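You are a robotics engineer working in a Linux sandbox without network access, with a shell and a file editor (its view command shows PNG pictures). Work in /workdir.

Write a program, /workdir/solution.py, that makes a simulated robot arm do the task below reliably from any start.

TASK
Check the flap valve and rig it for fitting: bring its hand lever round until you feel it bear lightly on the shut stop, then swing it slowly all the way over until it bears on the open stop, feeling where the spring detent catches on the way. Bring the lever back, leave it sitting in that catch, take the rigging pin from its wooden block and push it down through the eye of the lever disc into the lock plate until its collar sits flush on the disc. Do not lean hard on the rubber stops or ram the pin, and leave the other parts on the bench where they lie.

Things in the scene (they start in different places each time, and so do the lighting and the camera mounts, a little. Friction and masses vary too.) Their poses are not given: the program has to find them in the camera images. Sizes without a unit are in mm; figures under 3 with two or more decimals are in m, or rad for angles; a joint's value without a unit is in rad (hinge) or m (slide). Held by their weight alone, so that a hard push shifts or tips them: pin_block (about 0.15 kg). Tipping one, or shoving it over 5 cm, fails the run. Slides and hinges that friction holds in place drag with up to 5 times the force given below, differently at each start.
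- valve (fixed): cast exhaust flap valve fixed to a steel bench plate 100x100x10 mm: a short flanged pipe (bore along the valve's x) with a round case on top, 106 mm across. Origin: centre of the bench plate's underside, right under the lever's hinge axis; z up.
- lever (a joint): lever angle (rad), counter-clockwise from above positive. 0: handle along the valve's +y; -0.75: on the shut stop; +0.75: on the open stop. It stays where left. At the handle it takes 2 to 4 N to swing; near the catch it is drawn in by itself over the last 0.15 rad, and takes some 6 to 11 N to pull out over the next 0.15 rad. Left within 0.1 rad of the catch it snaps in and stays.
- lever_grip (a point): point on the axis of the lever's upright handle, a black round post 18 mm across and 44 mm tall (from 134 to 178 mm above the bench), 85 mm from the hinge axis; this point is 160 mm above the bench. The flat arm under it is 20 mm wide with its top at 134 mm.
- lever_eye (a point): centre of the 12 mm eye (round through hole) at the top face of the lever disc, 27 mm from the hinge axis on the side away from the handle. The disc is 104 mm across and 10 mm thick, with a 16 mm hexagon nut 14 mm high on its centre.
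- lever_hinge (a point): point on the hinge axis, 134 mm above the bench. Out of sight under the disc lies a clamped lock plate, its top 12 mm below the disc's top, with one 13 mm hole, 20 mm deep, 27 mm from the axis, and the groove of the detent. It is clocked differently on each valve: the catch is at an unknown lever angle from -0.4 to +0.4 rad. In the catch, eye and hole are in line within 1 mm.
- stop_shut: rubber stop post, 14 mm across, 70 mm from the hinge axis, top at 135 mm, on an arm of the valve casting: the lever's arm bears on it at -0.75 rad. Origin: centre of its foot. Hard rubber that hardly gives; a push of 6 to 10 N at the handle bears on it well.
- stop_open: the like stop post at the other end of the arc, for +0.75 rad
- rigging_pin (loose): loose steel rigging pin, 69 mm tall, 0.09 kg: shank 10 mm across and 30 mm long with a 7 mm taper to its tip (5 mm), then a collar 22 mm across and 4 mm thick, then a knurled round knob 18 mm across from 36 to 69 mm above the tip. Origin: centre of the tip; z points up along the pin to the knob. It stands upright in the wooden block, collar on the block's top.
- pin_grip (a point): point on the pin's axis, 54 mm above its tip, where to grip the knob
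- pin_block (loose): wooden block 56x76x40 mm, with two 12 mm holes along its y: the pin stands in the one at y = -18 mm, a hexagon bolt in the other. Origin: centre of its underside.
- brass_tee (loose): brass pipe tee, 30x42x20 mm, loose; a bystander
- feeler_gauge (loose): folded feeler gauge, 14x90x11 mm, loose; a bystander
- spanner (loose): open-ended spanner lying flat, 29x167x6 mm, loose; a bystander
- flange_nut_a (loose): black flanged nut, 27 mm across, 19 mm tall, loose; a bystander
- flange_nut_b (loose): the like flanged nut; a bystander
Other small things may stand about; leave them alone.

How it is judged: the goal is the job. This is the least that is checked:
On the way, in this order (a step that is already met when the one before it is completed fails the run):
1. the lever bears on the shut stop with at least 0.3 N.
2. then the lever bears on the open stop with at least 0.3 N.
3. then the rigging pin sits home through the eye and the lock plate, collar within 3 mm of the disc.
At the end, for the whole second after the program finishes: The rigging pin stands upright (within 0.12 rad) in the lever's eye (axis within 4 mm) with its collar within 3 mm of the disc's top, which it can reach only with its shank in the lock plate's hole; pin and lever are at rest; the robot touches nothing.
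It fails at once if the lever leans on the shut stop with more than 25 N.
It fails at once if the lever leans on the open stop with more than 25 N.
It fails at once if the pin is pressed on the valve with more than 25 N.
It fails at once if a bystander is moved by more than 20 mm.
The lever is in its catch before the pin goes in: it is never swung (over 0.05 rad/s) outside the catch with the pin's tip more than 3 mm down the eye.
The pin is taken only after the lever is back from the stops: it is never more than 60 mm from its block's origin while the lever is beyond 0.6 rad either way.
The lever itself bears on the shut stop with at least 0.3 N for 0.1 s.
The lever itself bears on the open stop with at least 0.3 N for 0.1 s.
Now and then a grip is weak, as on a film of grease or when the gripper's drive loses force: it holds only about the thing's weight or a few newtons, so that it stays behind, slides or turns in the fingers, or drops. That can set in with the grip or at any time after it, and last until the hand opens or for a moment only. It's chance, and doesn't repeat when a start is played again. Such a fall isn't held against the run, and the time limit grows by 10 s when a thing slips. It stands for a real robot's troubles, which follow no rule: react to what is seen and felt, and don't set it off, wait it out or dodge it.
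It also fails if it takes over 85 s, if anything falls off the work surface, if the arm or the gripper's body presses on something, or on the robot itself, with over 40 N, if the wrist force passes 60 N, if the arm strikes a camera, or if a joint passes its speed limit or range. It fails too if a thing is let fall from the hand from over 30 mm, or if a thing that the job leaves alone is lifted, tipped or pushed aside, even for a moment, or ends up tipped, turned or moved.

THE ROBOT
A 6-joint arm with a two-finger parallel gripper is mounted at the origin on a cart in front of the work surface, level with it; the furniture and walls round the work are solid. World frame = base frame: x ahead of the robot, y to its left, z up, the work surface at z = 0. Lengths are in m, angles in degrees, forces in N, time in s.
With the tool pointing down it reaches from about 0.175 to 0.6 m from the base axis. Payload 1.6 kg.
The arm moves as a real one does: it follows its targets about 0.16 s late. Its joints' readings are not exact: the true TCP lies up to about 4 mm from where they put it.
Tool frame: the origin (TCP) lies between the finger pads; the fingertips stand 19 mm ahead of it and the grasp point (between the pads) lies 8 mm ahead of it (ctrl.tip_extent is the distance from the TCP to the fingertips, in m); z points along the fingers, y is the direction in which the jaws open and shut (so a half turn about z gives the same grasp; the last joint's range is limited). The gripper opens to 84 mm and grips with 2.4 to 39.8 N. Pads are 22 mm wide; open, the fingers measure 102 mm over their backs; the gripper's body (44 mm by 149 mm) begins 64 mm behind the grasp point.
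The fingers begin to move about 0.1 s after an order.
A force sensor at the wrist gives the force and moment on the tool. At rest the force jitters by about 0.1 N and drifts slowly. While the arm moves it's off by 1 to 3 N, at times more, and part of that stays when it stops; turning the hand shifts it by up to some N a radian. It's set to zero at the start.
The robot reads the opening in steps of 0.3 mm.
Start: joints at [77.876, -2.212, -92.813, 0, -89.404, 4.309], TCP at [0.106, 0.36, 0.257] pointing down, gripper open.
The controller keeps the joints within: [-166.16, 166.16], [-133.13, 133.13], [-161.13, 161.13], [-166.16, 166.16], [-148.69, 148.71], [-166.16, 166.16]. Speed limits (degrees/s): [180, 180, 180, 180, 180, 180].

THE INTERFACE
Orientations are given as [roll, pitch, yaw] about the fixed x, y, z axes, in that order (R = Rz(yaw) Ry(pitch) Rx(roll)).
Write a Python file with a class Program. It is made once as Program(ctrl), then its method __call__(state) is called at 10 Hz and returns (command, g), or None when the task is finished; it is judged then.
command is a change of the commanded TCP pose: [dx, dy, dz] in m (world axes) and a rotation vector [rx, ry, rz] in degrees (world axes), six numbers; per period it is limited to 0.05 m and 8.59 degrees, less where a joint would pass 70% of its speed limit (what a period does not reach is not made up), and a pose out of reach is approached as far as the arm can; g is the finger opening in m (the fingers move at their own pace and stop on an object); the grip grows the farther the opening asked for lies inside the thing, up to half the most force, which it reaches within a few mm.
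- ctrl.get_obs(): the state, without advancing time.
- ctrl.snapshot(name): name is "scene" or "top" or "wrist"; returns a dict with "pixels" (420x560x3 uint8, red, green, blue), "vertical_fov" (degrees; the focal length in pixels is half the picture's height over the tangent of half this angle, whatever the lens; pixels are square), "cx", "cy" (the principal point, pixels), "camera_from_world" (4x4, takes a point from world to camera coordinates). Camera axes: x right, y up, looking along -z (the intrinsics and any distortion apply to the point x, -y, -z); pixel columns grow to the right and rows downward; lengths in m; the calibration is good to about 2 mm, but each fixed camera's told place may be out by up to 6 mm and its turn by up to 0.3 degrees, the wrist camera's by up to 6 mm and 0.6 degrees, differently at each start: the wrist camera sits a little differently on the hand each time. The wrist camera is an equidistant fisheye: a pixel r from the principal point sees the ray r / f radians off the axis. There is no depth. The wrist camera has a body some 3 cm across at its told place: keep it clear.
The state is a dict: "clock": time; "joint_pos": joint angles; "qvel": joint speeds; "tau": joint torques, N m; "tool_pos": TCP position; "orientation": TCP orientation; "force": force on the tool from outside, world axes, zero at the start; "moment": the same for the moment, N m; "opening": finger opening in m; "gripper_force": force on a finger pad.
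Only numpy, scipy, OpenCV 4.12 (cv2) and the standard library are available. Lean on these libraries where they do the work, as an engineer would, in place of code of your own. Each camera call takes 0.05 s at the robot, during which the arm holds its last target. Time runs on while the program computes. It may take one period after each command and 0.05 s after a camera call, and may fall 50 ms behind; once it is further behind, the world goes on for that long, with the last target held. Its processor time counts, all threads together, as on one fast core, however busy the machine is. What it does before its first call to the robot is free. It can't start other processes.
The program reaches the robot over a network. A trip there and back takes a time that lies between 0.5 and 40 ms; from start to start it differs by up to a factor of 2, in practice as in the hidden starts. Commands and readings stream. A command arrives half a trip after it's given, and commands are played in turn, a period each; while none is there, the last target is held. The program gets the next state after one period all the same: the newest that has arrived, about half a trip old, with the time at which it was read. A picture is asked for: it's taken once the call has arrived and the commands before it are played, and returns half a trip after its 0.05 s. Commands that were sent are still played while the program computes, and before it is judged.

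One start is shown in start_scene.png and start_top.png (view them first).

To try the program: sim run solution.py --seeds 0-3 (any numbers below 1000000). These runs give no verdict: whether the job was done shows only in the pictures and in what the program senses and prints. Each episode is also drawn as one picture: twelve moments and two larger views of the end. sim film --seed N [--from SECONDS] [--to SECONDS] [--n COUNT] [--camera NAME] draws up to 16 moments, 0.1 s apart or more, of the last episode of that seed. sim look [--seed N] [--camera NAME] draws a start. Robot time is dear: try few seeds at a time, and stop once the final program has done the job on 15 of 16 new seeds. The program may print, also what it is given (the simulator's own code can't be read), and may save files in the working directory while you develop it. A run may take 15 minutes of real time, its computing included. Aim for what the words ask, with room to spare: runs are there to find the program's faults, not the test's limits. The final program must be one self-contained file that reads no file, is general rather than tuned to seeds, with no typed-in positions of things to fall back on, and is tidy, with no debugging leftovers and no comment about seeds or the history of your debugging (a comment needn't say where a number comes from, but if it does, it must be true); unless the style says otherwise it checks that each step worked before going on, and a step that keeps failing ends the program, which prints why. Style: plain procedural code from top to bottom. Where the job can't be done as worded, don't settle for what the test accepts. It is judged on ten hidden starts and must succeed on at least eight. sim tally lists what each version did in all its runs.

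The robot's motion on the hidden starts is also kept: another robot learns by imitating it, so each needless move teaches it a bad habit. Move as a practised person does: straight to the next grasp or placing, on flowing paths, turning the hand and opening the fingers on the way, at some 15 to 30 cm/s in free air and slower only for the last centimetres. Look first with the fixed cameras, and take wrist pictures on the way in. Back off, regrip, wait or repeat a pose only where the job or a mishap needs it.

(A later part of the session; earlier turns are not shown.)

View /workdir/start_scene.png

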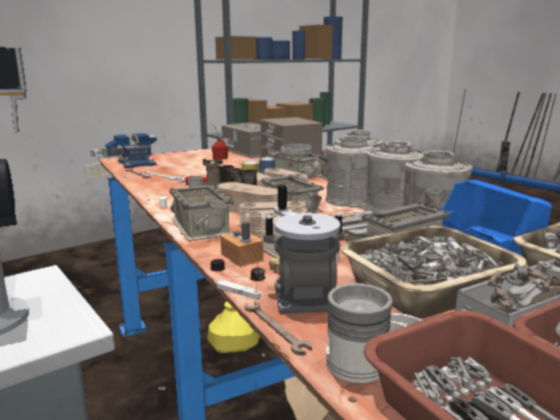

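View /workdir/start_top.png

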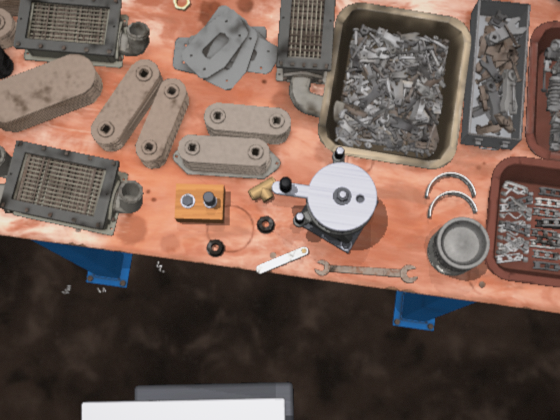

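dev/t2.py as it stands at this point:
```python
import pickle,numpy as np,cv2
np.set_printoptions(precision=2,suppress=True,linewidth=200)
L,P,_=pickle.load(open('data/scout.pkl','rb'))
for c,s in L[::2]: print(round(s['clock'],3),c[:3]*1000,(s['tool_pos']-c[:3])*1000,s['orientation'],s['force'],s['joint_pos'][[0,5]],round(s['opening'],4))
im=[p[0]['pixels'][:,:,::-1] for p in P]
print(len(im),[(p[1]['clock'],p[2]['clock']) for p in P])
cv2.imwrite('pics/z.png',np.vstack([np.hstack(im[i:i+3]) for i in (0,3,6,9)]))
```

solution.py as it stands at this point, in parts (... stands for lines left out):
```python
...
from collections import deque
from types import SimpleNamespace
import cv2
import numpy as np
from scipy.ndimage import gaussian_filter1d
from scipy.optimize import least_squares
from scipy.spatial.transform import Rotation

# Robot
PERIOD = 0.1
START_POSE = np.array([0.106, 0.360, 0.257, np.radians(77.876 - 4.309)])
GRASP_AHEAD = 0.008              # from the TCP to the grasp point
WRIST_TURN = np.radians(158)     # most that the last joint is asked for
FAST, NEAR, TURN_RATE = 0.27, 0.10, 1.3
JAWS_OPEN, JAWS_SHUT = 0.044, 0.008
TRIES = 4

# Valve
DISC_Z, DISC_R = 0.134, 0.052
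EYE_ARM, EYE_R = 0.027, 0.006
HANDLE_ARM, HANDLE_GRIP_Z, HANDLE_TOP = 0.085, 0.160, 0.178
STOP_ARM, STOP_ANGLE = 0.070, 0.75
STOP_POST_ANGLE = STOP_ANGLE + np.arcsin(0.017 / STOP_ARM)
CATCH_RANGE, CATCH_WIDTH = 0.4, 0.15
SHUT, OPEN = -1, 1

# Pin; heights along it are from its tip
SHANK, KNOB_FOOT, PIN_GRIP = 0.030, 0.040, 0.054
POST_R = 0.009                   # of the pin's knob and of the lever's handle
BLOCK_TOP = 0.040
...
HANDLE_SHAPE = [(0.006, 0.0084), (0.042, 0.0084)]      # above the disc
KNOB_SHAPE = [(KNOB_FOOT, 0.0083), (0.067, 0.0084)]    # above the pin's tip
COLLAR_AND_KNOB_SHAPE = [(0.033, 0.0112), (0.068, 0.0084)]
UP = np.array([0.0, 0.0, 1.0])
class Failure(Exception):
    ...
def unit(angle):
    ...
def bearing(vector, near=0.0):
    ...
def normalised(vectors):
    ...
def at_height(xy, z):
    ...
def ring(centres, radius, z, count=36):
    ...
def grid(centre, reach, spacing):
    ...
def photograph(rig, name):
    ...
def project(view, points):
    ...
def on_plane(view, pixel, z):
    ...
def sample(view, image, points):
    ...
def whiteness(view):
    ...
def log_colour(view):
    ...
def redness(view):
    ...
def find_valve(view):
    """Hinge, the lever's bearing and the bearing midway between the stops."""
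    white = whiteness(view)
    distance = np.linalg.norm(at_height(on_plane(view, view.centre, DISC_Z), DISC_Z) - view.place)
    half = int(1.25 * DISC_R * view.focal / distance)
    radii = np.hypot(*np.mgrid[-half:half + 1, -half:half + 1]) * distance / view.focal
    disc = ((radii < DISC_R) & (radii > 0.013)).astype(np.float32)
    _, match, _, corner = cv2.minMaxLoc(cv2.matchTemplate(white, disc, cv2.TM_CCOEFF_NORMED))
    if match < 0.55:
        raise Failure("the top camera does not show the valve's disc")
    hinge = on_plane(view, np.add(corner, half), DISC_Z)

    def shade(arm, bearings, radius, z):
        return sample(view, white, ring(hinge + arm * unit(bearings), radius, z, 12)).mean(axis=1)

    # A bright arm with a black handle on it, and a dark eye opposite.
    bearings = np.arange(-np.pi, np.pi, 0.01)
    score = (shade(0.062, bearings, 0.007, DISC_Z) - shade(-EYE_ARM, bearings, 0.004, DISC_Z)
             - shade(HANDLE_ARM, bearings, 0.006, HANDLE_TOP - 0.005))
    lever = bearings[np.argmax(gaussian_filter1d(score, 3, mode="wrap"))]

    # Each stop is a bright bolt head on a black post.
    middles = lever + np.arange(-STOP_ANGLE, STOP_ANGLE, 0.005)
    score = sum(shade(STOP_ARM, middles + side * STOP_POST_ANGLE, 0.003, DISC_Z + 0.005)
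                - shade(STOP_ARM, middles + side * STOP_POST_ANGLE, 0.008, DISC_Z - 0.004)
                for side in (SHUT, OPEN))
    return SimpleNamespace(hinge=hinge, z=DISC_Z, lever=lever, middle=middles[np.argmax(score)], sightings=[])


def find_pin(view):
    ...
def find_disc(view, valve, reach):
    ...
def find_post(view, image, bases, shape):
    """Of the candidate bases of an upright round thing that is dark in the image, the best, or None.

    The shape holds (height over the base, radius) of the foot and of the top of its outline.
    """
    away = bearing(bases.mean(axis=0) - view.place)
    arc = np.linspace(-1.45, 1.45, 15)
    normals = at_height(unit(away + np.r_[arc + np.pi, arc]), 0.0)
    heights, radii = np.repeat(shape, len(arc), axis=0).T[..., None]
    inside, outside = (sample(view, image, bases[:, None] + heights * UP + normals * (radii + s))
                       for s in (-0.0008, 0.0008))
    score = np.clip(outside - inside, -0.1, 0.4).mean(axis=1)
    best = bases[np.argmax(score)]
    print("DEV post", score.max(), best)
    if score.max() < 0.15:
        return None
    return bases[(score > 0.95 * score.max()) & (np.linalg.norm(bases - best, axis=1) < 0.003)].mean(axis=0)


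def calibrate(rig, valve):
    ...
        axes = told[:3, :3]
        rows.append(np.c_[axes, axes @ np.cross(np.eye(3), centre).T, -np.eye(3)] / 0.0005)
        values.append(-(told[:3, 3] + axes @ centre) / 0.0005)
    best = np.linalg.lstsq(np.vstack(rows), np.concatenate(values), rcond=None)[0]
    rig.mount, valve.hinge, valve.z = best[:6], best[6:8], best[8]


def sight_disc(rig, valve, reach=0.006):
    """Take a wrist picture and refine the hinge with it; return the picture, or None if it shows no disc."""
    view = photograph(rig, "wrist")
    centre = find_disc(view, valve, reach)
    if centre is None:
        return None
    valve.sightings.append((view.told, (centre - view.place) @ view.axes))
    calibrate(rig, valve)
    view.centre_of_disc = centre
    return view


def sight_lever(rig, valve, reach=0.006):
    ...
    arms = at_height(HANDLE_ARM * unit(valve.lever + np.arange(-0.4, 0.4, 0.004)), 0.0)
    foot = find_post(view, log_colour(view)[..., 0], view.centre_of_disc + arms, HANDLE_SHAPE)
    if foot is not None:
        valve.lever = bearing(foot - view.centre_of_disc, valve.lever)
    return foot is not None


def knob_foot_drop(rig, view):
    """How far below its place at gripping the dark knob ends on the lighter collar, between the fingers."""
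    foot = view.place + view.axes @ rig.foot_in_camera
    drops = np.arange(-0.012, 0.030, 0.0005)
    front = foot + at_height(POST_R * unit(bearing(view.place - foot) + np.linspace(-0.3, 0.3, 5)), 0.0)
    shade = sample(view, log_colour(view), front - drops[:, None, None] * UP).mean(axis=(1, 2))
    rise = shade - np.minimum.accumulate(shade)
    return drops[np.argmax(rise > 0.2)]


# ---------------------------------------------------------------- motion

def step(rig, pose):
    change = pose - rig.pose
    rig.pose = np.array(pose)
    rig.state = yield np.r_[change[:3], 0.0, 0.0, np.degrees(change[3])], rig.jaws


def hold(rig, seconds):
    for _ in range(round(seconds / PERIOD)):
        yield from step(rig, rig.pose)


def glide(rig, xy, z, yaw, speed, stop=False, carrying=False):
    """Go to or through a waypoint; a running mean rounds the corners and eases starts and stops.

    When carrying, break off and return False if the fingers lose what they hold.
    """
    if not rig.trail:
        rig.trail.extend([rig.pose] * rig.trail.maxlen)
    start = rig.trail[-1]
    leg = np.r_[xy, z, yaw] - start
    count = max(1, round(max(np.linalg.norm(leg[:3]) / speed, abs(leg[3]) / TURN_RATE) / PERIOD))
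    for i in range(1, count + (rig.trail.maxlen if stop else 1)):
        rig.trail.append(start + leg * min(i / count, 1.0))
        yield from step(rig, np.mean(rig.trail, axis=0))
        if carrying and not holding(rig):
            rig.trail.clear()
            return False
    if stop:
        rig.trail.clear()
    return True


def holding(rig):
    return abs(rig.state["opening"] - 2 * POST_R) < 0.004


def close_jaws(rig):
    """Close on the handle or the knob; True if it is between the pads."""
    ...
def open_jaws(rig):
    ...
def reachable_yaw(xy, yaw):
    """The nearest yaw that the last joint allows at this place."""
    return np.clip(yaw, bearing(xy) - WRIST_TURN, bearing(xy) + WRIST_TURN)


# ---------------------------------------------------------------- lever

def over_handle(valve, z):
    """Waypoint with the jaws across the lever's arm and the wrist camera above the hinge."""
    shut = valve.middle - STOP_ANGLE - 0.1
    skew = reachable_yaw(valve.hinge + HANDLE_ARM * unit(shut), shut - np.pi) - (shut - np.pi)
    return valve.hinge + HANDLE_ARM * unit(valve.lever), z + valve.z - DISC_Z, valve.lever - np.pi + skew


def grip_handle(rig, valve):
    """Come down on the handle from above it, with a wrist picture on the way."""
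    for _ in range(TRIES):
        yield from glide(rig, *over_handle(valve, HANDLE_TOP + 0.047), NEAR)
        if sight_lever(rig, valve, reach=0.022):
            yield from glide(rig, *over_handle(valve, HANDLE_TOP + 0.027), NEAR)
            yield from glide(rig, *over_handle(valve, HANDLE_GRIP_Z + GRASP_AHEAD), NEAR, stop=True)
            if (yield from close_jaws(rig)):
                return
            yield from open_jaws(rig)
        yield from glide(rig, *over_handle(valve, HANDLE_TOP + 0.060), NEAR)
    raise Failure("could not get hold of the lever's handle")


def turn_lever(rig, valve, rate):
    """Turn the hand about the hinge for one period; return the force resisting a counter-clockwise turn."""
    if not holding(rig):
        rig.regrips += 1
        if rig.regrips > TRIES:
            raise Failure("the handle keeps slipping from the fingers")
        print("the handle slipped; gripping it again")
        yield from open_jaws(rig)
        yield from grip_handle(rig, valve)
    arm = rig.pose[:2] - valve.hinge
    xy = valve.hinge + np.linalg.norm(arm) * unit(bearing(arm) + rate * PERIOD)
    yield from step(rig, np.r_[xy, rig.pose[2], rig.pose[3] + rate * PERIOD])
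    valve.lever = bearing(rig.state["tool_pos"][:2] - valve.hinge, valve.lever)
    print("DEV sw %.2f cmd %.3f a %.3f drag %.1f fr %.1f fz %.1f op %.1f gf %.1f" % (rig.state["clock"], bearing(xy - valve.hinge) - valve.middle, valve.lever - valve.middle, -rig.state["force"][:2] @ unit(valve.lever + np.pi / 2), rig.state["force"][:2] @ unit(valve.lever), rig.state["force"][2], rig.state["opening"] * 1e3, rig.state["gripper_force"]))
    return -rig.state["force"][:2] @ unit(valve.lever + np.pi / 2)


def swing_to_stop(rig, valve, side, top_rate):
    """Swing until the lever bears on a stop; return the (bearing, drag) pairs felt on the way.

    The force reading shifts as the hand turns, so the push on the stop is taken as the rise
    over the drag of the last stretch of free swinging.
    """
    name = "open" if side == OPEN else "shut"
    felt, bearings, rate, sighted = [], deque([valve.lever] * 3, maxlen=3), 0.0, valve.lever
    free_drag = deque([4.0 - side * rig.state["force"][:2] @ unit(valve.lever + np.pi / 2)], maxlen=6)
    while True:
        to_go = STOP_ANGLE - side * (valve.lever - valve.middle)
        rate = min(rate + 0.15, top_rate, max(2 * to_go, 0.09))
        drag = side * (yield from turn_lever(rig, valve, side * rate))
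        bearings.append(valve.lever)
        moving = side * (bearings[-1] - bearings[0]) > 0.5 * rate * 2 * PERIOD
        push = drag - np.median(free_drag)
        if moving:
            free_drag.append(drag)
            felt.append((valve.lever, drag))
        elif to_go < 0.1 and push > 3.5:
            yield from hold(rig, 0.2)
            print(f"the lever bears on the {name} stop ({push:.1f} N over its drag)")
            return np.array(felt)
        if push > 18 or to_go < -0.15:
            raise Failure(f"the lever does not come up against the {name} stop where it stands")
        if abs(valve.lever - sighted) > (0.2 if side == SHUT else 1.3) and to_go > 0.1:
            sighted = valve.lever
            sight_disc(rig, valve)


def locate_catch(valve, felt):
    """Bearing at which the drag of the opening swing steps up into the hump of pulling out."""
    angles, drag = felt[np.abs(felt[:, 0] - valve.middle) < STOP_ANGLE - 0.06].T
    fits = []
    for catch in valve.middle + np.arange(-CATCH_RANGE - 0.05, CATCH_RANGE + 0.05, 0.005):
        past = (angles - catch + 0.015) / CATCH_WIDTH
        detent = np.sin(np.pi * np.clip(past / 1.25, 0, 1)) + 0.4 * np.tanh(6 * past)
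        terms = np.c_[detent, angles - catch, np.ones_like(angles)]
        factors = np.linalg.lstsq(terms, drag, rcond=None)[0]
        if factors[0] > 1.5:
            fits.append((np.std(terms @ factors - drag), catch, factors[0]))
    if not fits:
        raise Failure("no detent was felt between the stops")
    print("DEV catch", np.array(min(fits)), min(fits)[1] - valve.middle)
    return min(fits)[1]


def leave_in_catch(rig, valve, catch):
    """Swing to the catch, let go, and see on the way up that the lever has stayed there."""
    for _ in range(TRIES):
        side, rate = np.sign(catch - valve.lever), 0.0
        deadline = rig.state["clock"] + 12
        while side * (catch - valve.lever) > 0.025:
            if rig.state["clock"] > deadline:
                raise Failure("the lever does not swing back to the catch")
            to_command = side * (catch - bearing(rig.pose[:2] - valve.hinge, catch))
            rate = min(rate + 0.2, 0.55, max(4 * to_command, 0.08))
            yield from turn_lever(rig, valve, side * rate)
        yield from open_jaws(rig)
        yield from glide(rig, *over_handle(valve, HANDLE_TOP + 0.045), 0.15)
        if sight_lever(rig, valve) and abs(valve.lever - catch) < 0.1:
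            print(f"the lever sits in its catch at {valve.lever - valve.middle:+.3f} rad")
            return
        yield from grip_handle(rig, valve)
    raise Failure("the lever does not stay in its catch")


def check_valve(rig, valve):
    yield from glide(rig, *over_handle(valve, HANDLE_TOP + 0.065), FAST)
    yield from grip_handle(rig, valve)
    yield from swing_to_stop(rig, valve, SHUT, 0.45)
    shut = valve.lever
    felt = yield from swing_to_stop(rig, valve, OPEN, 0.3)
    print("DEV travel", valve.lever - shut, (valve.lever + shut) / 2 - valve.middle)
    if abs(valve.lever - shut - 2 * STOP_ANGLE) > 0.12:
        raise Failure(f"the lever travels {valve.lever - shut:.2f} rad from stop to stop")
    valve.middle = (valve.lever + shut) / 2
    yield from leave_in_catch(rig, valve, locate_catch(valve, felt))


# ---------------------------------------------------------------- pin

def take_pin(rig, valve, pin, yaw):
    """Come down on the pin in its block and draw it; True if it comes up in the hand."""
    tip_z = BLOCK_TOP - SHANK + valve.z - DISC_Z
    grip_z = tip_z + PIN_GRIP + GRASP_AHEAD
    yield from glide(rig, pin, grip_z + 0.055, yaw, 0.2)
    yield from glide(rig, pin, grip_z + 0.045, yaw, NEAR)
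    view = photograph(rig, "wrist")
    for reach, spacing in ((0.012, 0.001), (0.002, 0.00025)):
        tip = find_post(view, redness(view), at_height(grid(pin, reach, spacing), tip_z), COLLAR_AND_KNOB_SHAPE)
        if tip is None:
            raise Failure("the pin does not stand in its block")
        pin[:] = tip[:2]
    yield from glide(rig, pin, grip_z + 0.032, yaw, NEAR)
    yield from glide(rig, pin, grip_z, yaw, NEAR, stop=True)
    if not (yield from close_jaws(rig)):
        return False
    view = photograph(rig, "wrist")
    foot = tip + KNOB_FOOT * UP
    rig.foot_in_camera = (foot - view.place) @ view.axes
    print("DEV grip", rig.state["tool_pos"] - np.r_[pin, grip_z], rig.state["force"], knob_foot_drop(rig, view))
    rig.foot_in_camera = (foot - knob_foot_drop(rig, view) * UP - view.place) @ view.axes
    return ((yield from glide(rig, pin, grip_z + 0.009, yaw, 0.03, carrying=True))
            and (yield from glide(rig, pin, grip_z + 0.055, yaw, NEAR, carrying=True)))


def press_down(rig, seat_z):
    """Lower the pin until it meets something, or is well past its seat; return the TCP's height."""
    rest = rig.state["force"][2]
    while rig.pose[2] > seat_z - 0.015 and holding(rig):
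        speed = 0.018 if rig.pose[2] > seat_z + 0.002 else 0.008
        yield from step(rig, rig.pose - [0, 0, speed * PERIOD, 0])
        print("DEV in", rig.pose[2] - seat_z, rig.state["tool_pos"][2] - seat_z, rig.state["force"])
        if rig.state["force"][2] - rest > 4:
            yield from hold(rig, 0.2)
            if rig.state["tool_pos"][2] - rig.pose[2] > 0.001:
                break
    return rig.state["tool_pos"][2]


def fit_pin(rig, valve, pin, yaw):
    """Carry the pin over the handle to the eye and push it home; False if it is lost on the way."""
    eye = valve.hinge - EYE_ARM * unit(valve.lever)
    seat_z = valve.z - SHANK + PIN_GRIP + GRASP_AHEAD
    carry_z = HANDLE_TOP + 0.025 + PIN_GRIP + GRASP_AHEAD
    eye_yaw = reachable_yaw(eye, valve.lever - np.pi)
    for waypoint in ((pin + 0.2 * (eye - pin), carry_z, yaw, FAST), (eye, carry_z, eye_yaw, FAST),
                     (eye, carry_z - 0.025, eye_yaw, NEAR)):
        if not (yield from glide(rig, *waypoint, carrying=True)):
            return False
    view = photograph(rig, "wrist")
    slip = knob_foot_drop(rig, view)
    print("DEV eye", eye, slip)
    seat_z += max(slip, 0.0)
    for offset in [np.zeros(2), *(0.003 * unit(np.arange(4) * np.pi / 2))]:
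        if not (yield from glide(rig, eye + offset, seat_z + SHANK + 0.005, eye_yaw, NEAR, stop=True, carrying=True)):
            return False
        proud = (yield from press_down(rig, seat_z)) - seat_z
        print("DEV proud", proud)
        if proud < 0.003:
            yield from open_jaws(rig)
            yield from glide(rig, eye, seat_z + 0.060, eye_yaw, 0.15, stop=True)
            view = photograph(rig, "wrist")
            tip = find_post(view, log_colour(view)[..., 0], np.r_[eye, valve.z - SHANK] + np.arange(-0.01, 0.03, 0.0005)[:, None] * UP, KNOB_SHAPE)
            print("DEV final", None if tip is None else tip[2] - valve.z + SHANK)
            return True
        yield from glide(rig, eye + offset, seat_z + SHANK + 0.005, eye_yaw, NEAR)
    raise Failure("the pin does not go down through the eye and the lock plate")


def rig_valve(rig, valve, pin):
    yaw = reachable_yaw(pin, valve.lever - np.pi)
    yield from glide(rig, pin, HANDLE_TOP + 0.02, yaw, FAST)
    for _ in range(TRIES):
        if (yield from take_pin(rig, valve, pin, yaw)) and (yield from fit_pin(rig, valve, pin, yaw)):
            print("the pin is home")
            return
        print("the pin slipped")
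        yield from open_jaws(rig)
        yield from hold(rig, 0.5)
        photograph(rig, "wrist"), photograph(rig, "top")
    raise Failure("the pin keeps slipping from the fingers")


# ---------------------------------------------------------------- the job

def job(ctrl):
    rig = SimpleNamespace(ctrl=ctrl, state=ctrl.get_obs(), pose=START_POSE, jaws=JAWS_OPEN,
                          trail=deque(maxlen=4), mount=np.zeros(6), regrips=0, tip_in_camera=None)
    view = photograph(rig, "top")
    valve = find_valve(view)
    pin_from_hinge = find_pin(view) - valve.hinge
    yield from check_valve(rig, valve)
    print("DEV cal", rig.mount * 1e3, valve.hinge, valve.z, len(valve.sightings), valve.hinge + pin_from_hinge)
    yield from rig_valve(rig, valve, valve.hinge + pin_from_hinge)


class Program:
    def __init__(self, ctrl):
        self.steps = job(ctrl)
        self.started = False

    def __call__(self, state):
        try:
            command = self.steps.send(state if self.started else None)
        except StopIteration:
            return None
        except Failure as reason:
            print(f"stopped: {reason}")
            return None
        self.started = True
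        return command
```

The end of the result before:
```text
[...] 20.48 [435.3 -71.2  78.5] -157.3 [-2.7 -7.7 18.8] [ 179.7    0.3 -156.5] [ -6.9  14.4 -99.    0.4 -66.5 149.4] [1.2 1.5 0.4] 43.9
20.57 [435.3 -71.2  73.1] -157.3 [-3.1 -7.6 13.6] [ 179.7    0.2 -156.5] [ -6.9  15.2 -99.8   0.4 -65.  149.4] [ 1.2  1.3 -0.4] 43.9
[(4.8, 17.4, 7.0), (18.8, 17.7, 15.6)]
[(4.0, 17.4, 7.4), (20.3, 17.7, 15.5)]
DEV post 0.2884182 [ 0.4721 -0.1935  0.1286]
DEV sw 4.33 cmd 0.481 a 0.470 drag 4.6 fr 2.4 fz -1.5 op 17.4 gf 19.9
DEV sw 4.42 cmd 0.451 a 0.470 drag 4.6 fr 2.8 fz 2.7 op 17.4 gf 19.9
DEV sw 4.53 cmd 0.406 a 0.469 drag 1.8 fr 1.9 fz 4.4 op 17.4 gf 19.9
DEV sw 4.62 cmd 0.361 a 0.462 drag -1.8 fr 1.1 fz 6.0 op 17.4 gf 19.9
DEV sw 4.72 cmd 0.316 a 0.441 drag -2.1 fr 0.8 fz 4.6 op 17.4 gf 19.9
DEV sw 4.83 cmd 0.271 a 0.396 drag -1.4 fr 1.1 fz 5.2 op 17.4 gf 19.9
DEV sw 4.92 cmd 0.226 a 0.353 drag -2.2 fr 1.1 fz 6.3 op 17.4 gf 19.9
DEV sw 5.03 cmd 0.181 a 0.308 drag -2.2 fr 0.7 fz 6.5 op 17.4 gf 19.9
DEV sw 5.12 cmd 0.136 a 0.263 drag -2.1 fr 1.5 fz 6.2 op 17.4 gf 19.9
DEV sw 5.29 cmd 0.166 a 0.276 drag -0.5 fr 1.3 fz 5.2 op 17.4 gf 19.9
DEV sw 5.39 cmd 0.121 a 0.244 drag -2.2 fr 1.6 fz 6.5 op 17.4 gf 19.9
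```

```bash
cd /workdir; python3 - <<'E'
s=open('solution.py').read()
def between(a,b,new):
    global s
    i=s.index(a);j=s.index(b,i);s=s[:i]+new+s[j:]
between('# Robot\n','# Valve\n','''# Robot
PERIOD = 0.1
START_POSE = np.array([0.106, 0.360, 0.257, np.radians(77.876 - 4.309)])
GRASP_AHEAD = 0.008                # from the TCP to the grasp point
BODY_HALF_SIZE = (0.022, 0.075)    # of the gripper's body, along the tool's x and y
CAMERA_ON_HAND, CAMERA_R = (0.079, 0.024), 0.015
WRIST_TURN = np.radians(158)       # most that the last joint is asked for
FAST, NEAR, LOOKING = 0.27, 0.15, 0.10    # m/s
TURN_RATE = 1.3                    # rad/s
SMOOTHING = 4                      # periods over which a path's corners are rounded
JAWS_OPEN, JAWS_SHUT = 0.044, 0.008
TRIES = 4

''')
between('def sight_disc','def knob_foot_drop','''def sight_disc(rig, valve, view, reach=0.006):
    """Refine the hinge and the calibration with a wrist picture; return the disc's centre in it, or None."""
    centre = find_disc(view, valve, reach)
    if centre is not None:
        valve.sightings.append((view.told, (centre - view.place) @ view.axes))
        calibrate(rig, valve)
    valve.sighted_at.append(valve.lever)
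    return centre


def sight_lever(rig, valve, reach=0.006):
    """Refine the hinge and read the lever's bearing from its handle; True if a picture shows both."""
    view = photograph(rig, "wrist")
    centre = sight_disc(rig, valve, view, reach)
    if centre is None:
        return False
    arms = at_height(HANDLE_ARM * unit(valve.lever + np.arange(-0.4, 0.4, 0.004)), 0.0)
    handle = find_post(view, log_colour(view)[..., 0], centre + arms, HANDLE_SHAPE)
    if handle is not None:
        valve.lever = bearing(handle - centre, valve.lever)
    return handle is not None


''')
between('def knob_foot_drop','# ---------------------------------------------------------------- motion','''def knob_drop(view, foot):
    """How far below the point `foot` the dark knob ends on the lighter collar, as seen between the fingers."""
    drops = np.arange(-0.012, 0.030, 0.0005)
    front = foot + at_height(POST_R * unit(bearing(view.place - foot) + np.linspace(-0.3, 0.3, 5)), 0.0)
    shade = sample(view, log_colour(view), front - drops[:, None, None] * UP).mean(axis=(1, 2))
    return drops[np.argmax(shade - np.minimum.accumulate(shade) > 0.2)]


def measure_slip(rig, pin):
    """How far the pin has slid down in the fingers since it was gripped."""
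    view = photograph(rig, "wrist")
    return max(knob_drop(view, view.place + view.axes @ pin.foot_in_camera), 0.0)


''')
s=s.replace('''    return SimpleNamespace(hinge=hinge, z=DISC_Z, lever=lever, middle=middles[np.argmax(score)], sightings=[])''','''    return SimpleNamespace(hinge=hinge, z=DISC_Z, lever=lever, middle=middles[np.argmax(score)],
                           sightings=[], sighted_at=[])''')
between('def step(','def holding','''def step(rig, pose):
    change = pose - rig.pose
    rig.pose, rig.trail = pose, None
    rig.state = yield np.r_[change[:3], 0.0, 0.0, np.degrees(change[3])], rig.jaws


def hold(rig, seconds):
    for _ in range(round(seconds / PERIOD)):
        yield from step(rig, rig.pose)


def glide(rig, xy, z, yaw, speed, stop=False, carrying=False):
    """Go to or through a waypoint; a running mean rounds the corners and eases starts and stops.

    When carrying, break off and return False if the fingers lose what they hold.
    """
    trail = rig.trail or deque([rig.pose] * SMOOTHING, maxlen=SMOOTHING)
    start = trail[-1]
    leg = np.r_[xy, z, yaw] - start
    count = max(1, round(max(np.linalg.norm(leg[:3]) / speed, abs(leg[3]) / TURN_RATE) / PERIOD))
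    for i in range(1, count + (SMOOTHING if stop else 1)):
        trail.append(start + leg * min(i / count, 1.0))
        yield from step(rig, np.mean(trail, axis=0))
        if carrying and not holding(rig):
            return False
    rig.trail = trail
    return True


''')
between('def over_handle','# ---------------------------------------------------------------- the job','''def over_handle(valve, z):
    """Waypoint with the jaws across the lever's arm and the wrist camera above the hinge.

    The hand is set askew if the last joint would otherwise run out near the shut stop.
    """
    far = valve.middle - STOP_ANGLE - 0.25
    skew = reachable_yaw(valve.hinge + HANDLE_ARM * unit(far), far - np.pi) - (far - np.pi)
    return valve.hinge + HANDLE_ARM * unit(valve.lever), z + valve.z - DISC_Z, valve.lever - np.pi + skew


def grip_handle(rig, valve):
    """Come down on the handle from above it, with a wrist picture on the way."""
    for _ in range(TRIES):
        yield from glide(rig, *over_handle(valve, HANDLE_TOP + 0.047), LOOKING)
        if sight_lever(rig, valve, reach=0.022):
            yield from glide(rig, *over_handle(valve, HANDLE_TOP + 0.027), LOOKING)
            yield from glide(rig, *over_handle(valve, HANDLE_GRIP_Z + GRASP_AHEAD), NEAR, stop=True)
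            if (yield from close_jaws(rig)):
                return
            yield from open_jaws(rig)
        yield from glide(rig, *over_handle(valve, HANDLE_TOP + 0.065), NEAR)
    raise Failure("could not get hold of the lever's handle")


def turn_lever(rig, valve, rate):
    """Turn the hand about the hinge for one period, first gripping again if the handle has slipped."""
    if not holding(rig):
        rig.regrips += 1
        if rig.regrips > TRIES:
            raise Failure("the handle keeps slipping from the fingers")
        print("the handle slipped; gripping it again")
        yield from open_jaws(rig)
        yield from glide(rig, rig.pose[:2], HANDLE_TOP + 0.065, rig.pose[3], NEAR)
        yield from grip_handle(rig, valve)
    arm = rig.pose[:2] - valve.hinge
    xy = valve.hinge + np.linalg.norm(arm) * unit(bearing(arm) + rate * PERIOD)
    yield from step(rig, np.r_[xy, rig.pose[2], rig.pose[3] + rate * PERIOD])
    valve.lever = bearing(rig.state["tool_pos"][:2] - valve.hinge, valve.lever)
    print("DEV sw %.2f cmd %.3f a %.3f drag %.1f op %.1f gf %.1f" % (rig.state["clock"], bearing(xy - valve.hinge) - valve.middle, valve.lever - valve.middle, drag(rig, valve, OPEN), rig.state["opening"] * 1e3, rig.state["gripper_force"]))


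def drag(rig, valve, side):
    """Force with which the handle resists being swung towards that side."""
    return -side * rig.state["force"][:2] @ unit(valve.lever + np.pi / 2)


def swing_to_stop(rig, valve, side, top_rate):
    """Swing until the lever bears on a stop; return the hand's (x, y, drag) along the way.

    The force reading shifts as the hand turns, so the push on the stop is taken as the rise
    over the drag of the last stretch of free swinging.
    """
    name = "open" if side == OPEN else "shut"
    felt, rate = [], 0.0
    recent = deque([valve.lever] * 3, maxlen=3)
    free_drag = deque([drag(rig, valve, side) + 4.0], maxlen=6)
    deadline = rig.state["clock"] + 25
    while True:
        to_go = STOP_ANGLE - side * (valve.lever - valve.middle)
        rate = min(rate + 0.15, top_rate, max(2 * to_go, 0.09))
        yield from turn_lever(rig, valve, side * rate)
        recent.append(valve.lever)
        felt.append([*rig.state["tool_pos"][:2], drag(rig, valve, side)])
        push = drag(rig, valve, side) - np.median(free_drag)
        if side * (recent[-1] - recent[0]) > rate * PERIOD:
            free_drag.append(drag(rig, valve, side))
        elif to_go < 0.1 and push > 3.5:
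            break
        if push > (12 if to_go < 0.2 else 22) or to_go < -0.15 or rig.state["clock"] > deadline:
            raise Failure(f"the lever does not swing freely up to the {name} stop")
        if to_go > 0.15 and np.abs(np.subtract(valve.sighted_at, valve.lever)).min() > 0.2 * len(valve.sighted_at):
            sight_disc(rig, valve, photograph(rig, "wrist"), reach=0.008)
    sight_disc(rig, valve, photograph(rig, "wrist"))
    yield from hold(rig, 0.1)
    push = drag(rig, valve, side) - np.median(free_drag)
    print(f"the lever bears on the {name} stop with {push:.1f} N more than its drag")
    return np.array(felt)


def locate_catch(valve, angles, drags):
    """Bearing at which the drag of the opening swing steps up into the hump of pulling out."""
    free = np.abs(angles - valve.middle) < STOP_ANGLE - 0.06
    angles, drags = angles[free], drags[free]
    fits = []
    for catch in valve.middle + np.arange(-CATCH_RANGE - 0.04, CATCH_RANGE + 0.04, 0.005):
        past = (angles - catch + 0.015) / CATCH_WIDTH
        detent = np.sin(np.pi * np.clip(past / 1.25, 0, 1)) + 0.4 * np.tanh(6 * past)
        terms = np.c_[detent, angles - catch, np.ones_like(angles)]
        factors = np.linalg.lstsq(terms, drags, rcond=None)[0]
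        if factors[0] > 1.5:
            fits.append((np.std(terms @ factors - drags), catch))
    if not fits:
        raise Failure("no detent was felt between the stops")
    catch = min(fits)[1]
    print(f"the detent was felt at {catch - valve.middle:+.2f} rad")
    return catch


def leave_in_catch(rig, valve, catch):
    """Swing to the catch, let go, and see on the way up that the lever has stayed there."""
    for _ in range(TRIES):
        side, rate = np.sign(catch - valve.lever), 0.0
        while side * (catch - valve.lever) > 0.025:
            to_command = side * (catch - bearing(rig.pose[:2] - valve.hinge, catch))
            if to_command < -0.3:
                raise Failure("the lever does not swing back to the catch")
            rate = min(rate + 0.2, 0.55, max(4 * to_command, 0.08))
            yield from turn_lever(rig, valve, side * rate)
        yield from open_jaws(rig)
        yield from glide(rig, rig.pose[:2], HANDLE_TOP + 0.045, rig.pose[3], NEAR)
        if sight_lever(rig, valve) and abs(valve.lever - catch) < 0.08:
            print(f"the lever sits in its catch at {valve.lever - valve.middle:+.2f} rad")
            return
        yield from grip_handle(rig, valve)
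    raise Failure("the lever does not stay in its catch")


def check_valve(rig, valve):
    """Feel both stops and the detent, and leave the lever in it."""
    yield from glide(rig, *over_handle(valve, HANDLE_TOP + 0.065), FAST)
    yield from grip_handle(rig, valve)
    yield from swing_to_stop(rig, valve, SHUT, 0.45)
    felt = yield from swing_to_stop(rig, valve, OPEN, 0.3)
    angles = bearing((felt[:, :2] - valve.hinge).T, valve.middle)
    print("DEV travel", angles[-1] - angles[0], (angles[0] + angles[-1]) / 2 - valve.middle)
    if abs(angles[-1] - angles[0] - 2 * STOP_ANGLE) > 0.12:
        raise Failure(f"the lever travels {angles[-1] - angles[0]:.2f} rad from stop to stop")
    valve.middle = (angles[0] + angles[-1]) / 2
    yield from leave_in_catch(rig, valve, locate_catch(valve, angles, felt[:, 2]))


# ---------------------------------------------------------------- pin

def yaw_at_block(valve, xy):
    """The yaw nearest the lever's at which the hand and its camera are clear of the lever and stops."""
    posts = valve.hinge + np.vstack([STOP_ARM * unit(valve.middle + np.array([SHUT, OPEN]) * STOP_POST_ANGLE),
                                     np.outer([DISC_R, HANDLE_ARM, HANDLE_ARM + 0.01], unit(valve.lever))])
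    options = []
    for yaw in reachable_yaw(xy, valve.lever - np.pi + np.arange(-1.0, 1.0, 0.05)):
        local = (posts - xy) @ np.c_[unit(yaw), unit(yaw - np.pi / 2)]
        from_body = np.linalg.norm(np.maximum(np.abs(local) - BODY_HALF_SIZE, 0), axis=1)
        from_camera = np.linalg.norm(local - CAMERA_ON_HAND, axis=1) - CAMERA_R
        room = min(from_body.min(), from_camera.min()) - POST_R
        options.append((-min(room, 0.02), abs(yaw - (valve.lever - np.pi)), yaw))
    print("DEV yaw", np.array(min(options)), np.linalg.norm(xy - valve.hinge))
    return min(options)[2]


def press_down(rig, seat_z):
    """Lower the pin until it meets something, slowest near where it should seat."""
    rest = rig.state["force"][2]
    while rig.pose[2] > seat_z - 0.015 and holding(rig):
        speed = 0.018 if rig.pose[2] > seat_z + 0.002 else 0.008
        yield from step(rig, rig.pose - [0, 0, speed * PERIOD, 0])
        print("DEV in", rig.pose[2] - seat_z, rig.state["tool_pos"][2] - seat_z, rig.state["force"])
        if rig.state["force"][2] - rest > 4:
            yield from hold(rig, 0.2)
            if rig.state["tool_pos"][2] - rig.pose[2] > 0.001:
                return


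def grip_pin(rig, pin):
    """Come down on the pin in its block, with a wrist picture on the way; True if it is in the fingers."""
    grip_z = pin.tip[2] + PIN_GRIP + GRASP_AHEAD
    yield from glide(rig, pin.tip[:2], grip_z + 0.055, pin.yaw, 0.2)
    yield from glide(rig, pin.tip[:2], grip_z + 0.045, pin.yaw, LOOKING)
    view = photograph(rig, "wrist")
    for reach, spacing in ((0.014, 0.001), (0.002, 0.00025)):
        places = at_height(grid(pin.tip[:2], reach, spacing), pin.tip[2])
        pin.tip = find_post(view, redness(view), places, COLLAR_AND_KNOB_SHAPE)
        if pin.tip is None:
            raise Failure("the pin does not stand in its block")
    yield from glide(rig, pin.tip[:2], grip_z + 0.032, pin.yaw, NEAR)
    yield from glide(rig, pin.tip[:2], grip_z, pin.yaw, NEAR, stop=True)
    if not (yield from close_jaws(rig)):
        return False
    view, foot = photograph(rig, "wrist"), pin.tip + KNOB_FOOT * UP
    print("DEV grip", rig.state["tool_pos"] - np.r_[pin.tip[:2], grip_z], knob_drop(view, foot))
    pin.foot_in_camera = (foot - knob_drop(view, foot) * UP - view.place) @ view.axes
    return True


def draw_pin(rig, pin):
    """Draw the pin, gently at first so as not to drag the block; set it back if it slides in the fingers."""
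    xy, grip_z = rig.pose[:2], rig.pose[2]
    yield from glide(rig, xy, grip_z + 0.009, pin.yaw, 0.03)
    yield from glide(rig, xy, grip_z + 0.027, pin.yaw, 0.06)
    slip = measure_slip(rig, pin)
    print("DEV slip", slip, rig.state["tool_pos"][2] - grip_z)
    if slip > 0.0025:
        yield from press_down(rig, grip_z + slip)
        return False
    return (yield from glide(rig, xy, grip_z + 0.057, pin.yaw, NEAR, carrying=True))


def take_pin(rig, valve, xy):
    pin = SimpleNamespace(tip=np.r_[xy, BLOCK_TOP - SHANK + valve.z - DISC_Z], yaw=yaw_at_block(valve, xy),
                          foot_in_camera=None)
    yield from glide(rig, xy, HANDLE_TOP + 0.02, pin.yaw, FAST)
    for _ in range(TRIES):
        if (yield from grip_pin(rig, pin)) and (yield from draw_pin(rig, pin)):
            return pin
        print("the pin slipped; gripping it again")
        yield from open_jaws(rig)
    raise Failure("the pin keeps slipping from the fingers")


def fit_pin(rig, valve, pin):
    """Carry the pin over the handle to the eye, push it home, let go and see that it sits there."""
    eye = valve.hinge - EYE_ARM * unit(valve.lever)
    yaw = reachable_yaw(eye, valve.lever - np.pi)
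    seat_z = valve.z - SHANK + PIN_GRIP + GRASP_AHEAD
    carry_z = HANDLE_TOP + 0.025 + PIN_GRIP + GRASP_AHEAD
    for waypoint in ((0.8 * pin.tip[:2] + 0.2 * eye, carry_z, pin.yaw, FAST), (eye, carry_z, yaw, FAST),
                     (eye, carry_z - 0.025, yaw, NEAR)):
        if not (yield from glide(rig, *waypoint, carrying=True)):
            raise Failure("the pin fell from the fingers on the way to the valve")
    slip = measure_slip(rig, pin)

    # Should the tip miss the eye, try beside it: first along the pads, where the pin is not centred.
    for along, across in ((0, 0), (4, 0), (-4, 0), (0, 4), (0, -4), (8, 0), (-8, 0)):
        xy = eye + 0.001 * (along * unit(yaw) + across * unit(yaw + np.pi / 2))
        yield from glide(rig, xy, seat_z + slip + SHANK + 0.005, yaw, NEAR, stop=True)
        yield from press_down(rig, seat_z + slip)
        proud = rig.state["tool_pos"][2] - seat_z
        print("DEV proud", proud, slip)
        if proud < 0.003 or not holding(rig):
            break
        slip = measure_slip(rig, pin)
        if proud - slip < 0.004:
            break
        print(f"the pin stops {1e3 * (proud - slip):.0f} mm short; trying again")
        yield from glide(rig, xy, seat_z + slip + SHANK + 0.005, yaw, 0.04)
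    else:
        raise Failure("the pin does not go down through the eye and the lock plate")

    yield from open_jaws(rig)
    yield from glide(rig, xy, seat_z + 0.060, yaw, NEAR, stop=True)
    view, home = photograph(rig, "wrist"), np.r_[eye, valve.z - SHANK]
    tip = find_post(view, log_colour(view)[..., 0], home + np.arange(-0.01, 0.03, 0.0005)[:, None] * UP, KNOB_SHAPE)
    print("DEV final", None if tip is None else tip[2] - home[2])
    if tip is None or tip[2] - home[2] > 0.008:
        raise Failure("the pin is not seen sitting home in the eye")
    print("the pin is home")


''')
s=s.replace('''trail=deque(maxlen=4), mount=np.zeros(6), regrips=0, tip_in_camera=None)''','''trail=None, mount=np.zeros(6), regrips=0)''')
s=s.replace('''    yield from rig_valve(rig, valve, valve.hinge + pin_from_hinge)''','''    pin = yield from take_pin(rig, valve, valve.hinge + pin_from_hinge)
    yield from fit_pin(rig, valve, pin)''')
open('dev/src.py','w').write(s)
E
cat > dev/go.sh <<'E'
cd /workdir; grep -v 'print("DEV' dev/src.py > solution.py; cat dev/src.py $2 dev/logwrap.py > dev/logged.py; sim run dev/logged.py --seeds $1
E
mkdir -p data/look; for i in $(seq 100 139); do sim look --seed $i --camera top >/dev/null; mv pics/look_$i.png data/look/; done
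cat > dev/t4.py <<'E'
import sys,glob,pickle,cv2,numpy as np,types
sys.path.insert(0,'dev');import src as S
d=pickle.load(open('data/start_00.pkl','rb'))['top'];out=[]
for f in sorted(glob.glob('data/look/*.png')):
    im=cv2.imread(f);d['pixels']=im[:,:,::-1].copy()
    v=S.photograph(types.SimpleNamespace(ctrl=types.SimpleNamespace(snapshot=lambda n:d)),'top')
    V=S.find_valve(v);p=S.find_pin(v)
    hsv=cv2.cvtColor(cv2.GaussianBlur(v.rgb,(3,3),0),cv2.COLOR_RGB2HSV).astype(np.float32)
    w=np.median(S.sample(v,hsv,S.ring(p[None],.0165,.04))[0],0);b=np.percentile(S.sample(v,hsv,S.ring(p[None],.075,0))[0],50,axis=0)
    print(f[-7:-4],np.round([V.lever-V.middle,np.degrees(V.middle),np.linalg.norm(p-V.hinge)*1e3],2),w,b)
    for P in (S.at_height(p,.055),S.at_height(V.hinge,.134),S.at_height(V.hinge+.085*S.unit(V.lever),.176),*[S.at_height(V.hinge+.07*S.unit(V.middle+s*S.STOP_POST_ANGLE),.139) for s in (-1,1)]):
        cv2.circle(im,tuple(S.project(v,P).round().astype(int)),2,(0,255,0),-1)
    out.append(cv2.resize(im[115:275,140:440],None,fx=1.2,fy=1.2))
cv2.imwrite('pics/z.png',np.vstack([np.hstack(out[i:i+5]) for i in range(0,40,5)]))
E
python3 dev/t4.py
```

View /workdir/pics/z.png

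```text
mv: cannot stat 'pics/look_100.png': No such file or directory
mv: cannot stat 'pics/look_101.png': No such file or directory
mv: cannot stat 'pics/look_102.png': No such file or directory
mv: cannot stat 'pics/look_103.png': No such file or directory
mv: cannot stat 'pics/look_104.png': No such file or directory
mv: cannot stat 'pics/look_105.png': No such file or directory
mv: cannot stat 'pics/look_106.png': No such file or directory
mv: cannot stat 'pics/look_107.png': No such file or directory
mv: cannot stat 'pics/look_108.png': No such file or directory
mv: cannot stat 'pics/look_109.png': No such file or directory
mv: cannot stat 'pics/look_110.png': No such file or directory
mv: cannot stat 'pics/look_111.png': No such file or directory
mv: cannot stat 'pics/look_112.png': No such file or directory
mv: cannot stat 'pics/look_113.png': No such file or directory
mv: cannot stat 'pics/look_114.png': No such file or directory
mv: cannot stat 'pics/look_115.png': No such file or directory
mv: cannot stat 'pics/look_116.png': No such file or directory
mv: cannot stat 'pics/look_117.png': No such file or directory
mv: cannot stat 'pics/look_118.png': No such file or directory
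mv: cannot stat 'pics/look_119.png': No such file or directory
mv: cannot stat 'pics/look_120.png': No such file or directory
mv: cannot stat 'pics/look_121.png': No such file or directory
mv: cannot stat 'pics/look_122.png': No such file or directory
mv: cannot stat 'pics/look_123.png': No such file or directory
mv: cannot stat 'pics/look_124.png': No such file or directory
mv: cannot stat 'pics/look_125.png': No such file or directory
mv: cannot stat 'pics/look_126.png': No such file or directory
mv: cannot stat 'pics/look_127.png': No such file or directory
mv: cannot stat 'pics/look_128.png': No such file or directory
mv: cannot stat 'pics/look_129.png': No such file or directory
mv: cannot stat 'pics/look_130.png': No such file or directory
mv: cannot stat 'pics/look_131.png': No such file or directory
mv: cannot stat 'pics/look_132.png': No such file or directory
mv: cannot stat 'pics/look_133.png': No such file or directory
mv: cannot stat 'pics/look_134.png': No such file or directory
mv: cannot stat 'pics/look_135.png': No such file or directory
mv: cannot stat 'pics/look_136.png': No such file or directory
mv: cannot stat 'pics/look_137.png': No such file or directory
mv: cannot stat 'pics/look_138.png': No such file or directory
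mv: cannot stat 'pics/look_139.png': No such file or directory
Traceback (most recent call last):
  File "/workdir/dev/t4.py", line 14, in <module>
    cv2.imwrite('pics/z.png',np.vstack([np.hstack(out[i:i+5]) for i in range(0,40,5)]))
                                        ~~~~~~~~~^^^^^^^^^^^^
ValueError: need at least one array to concatenate
```

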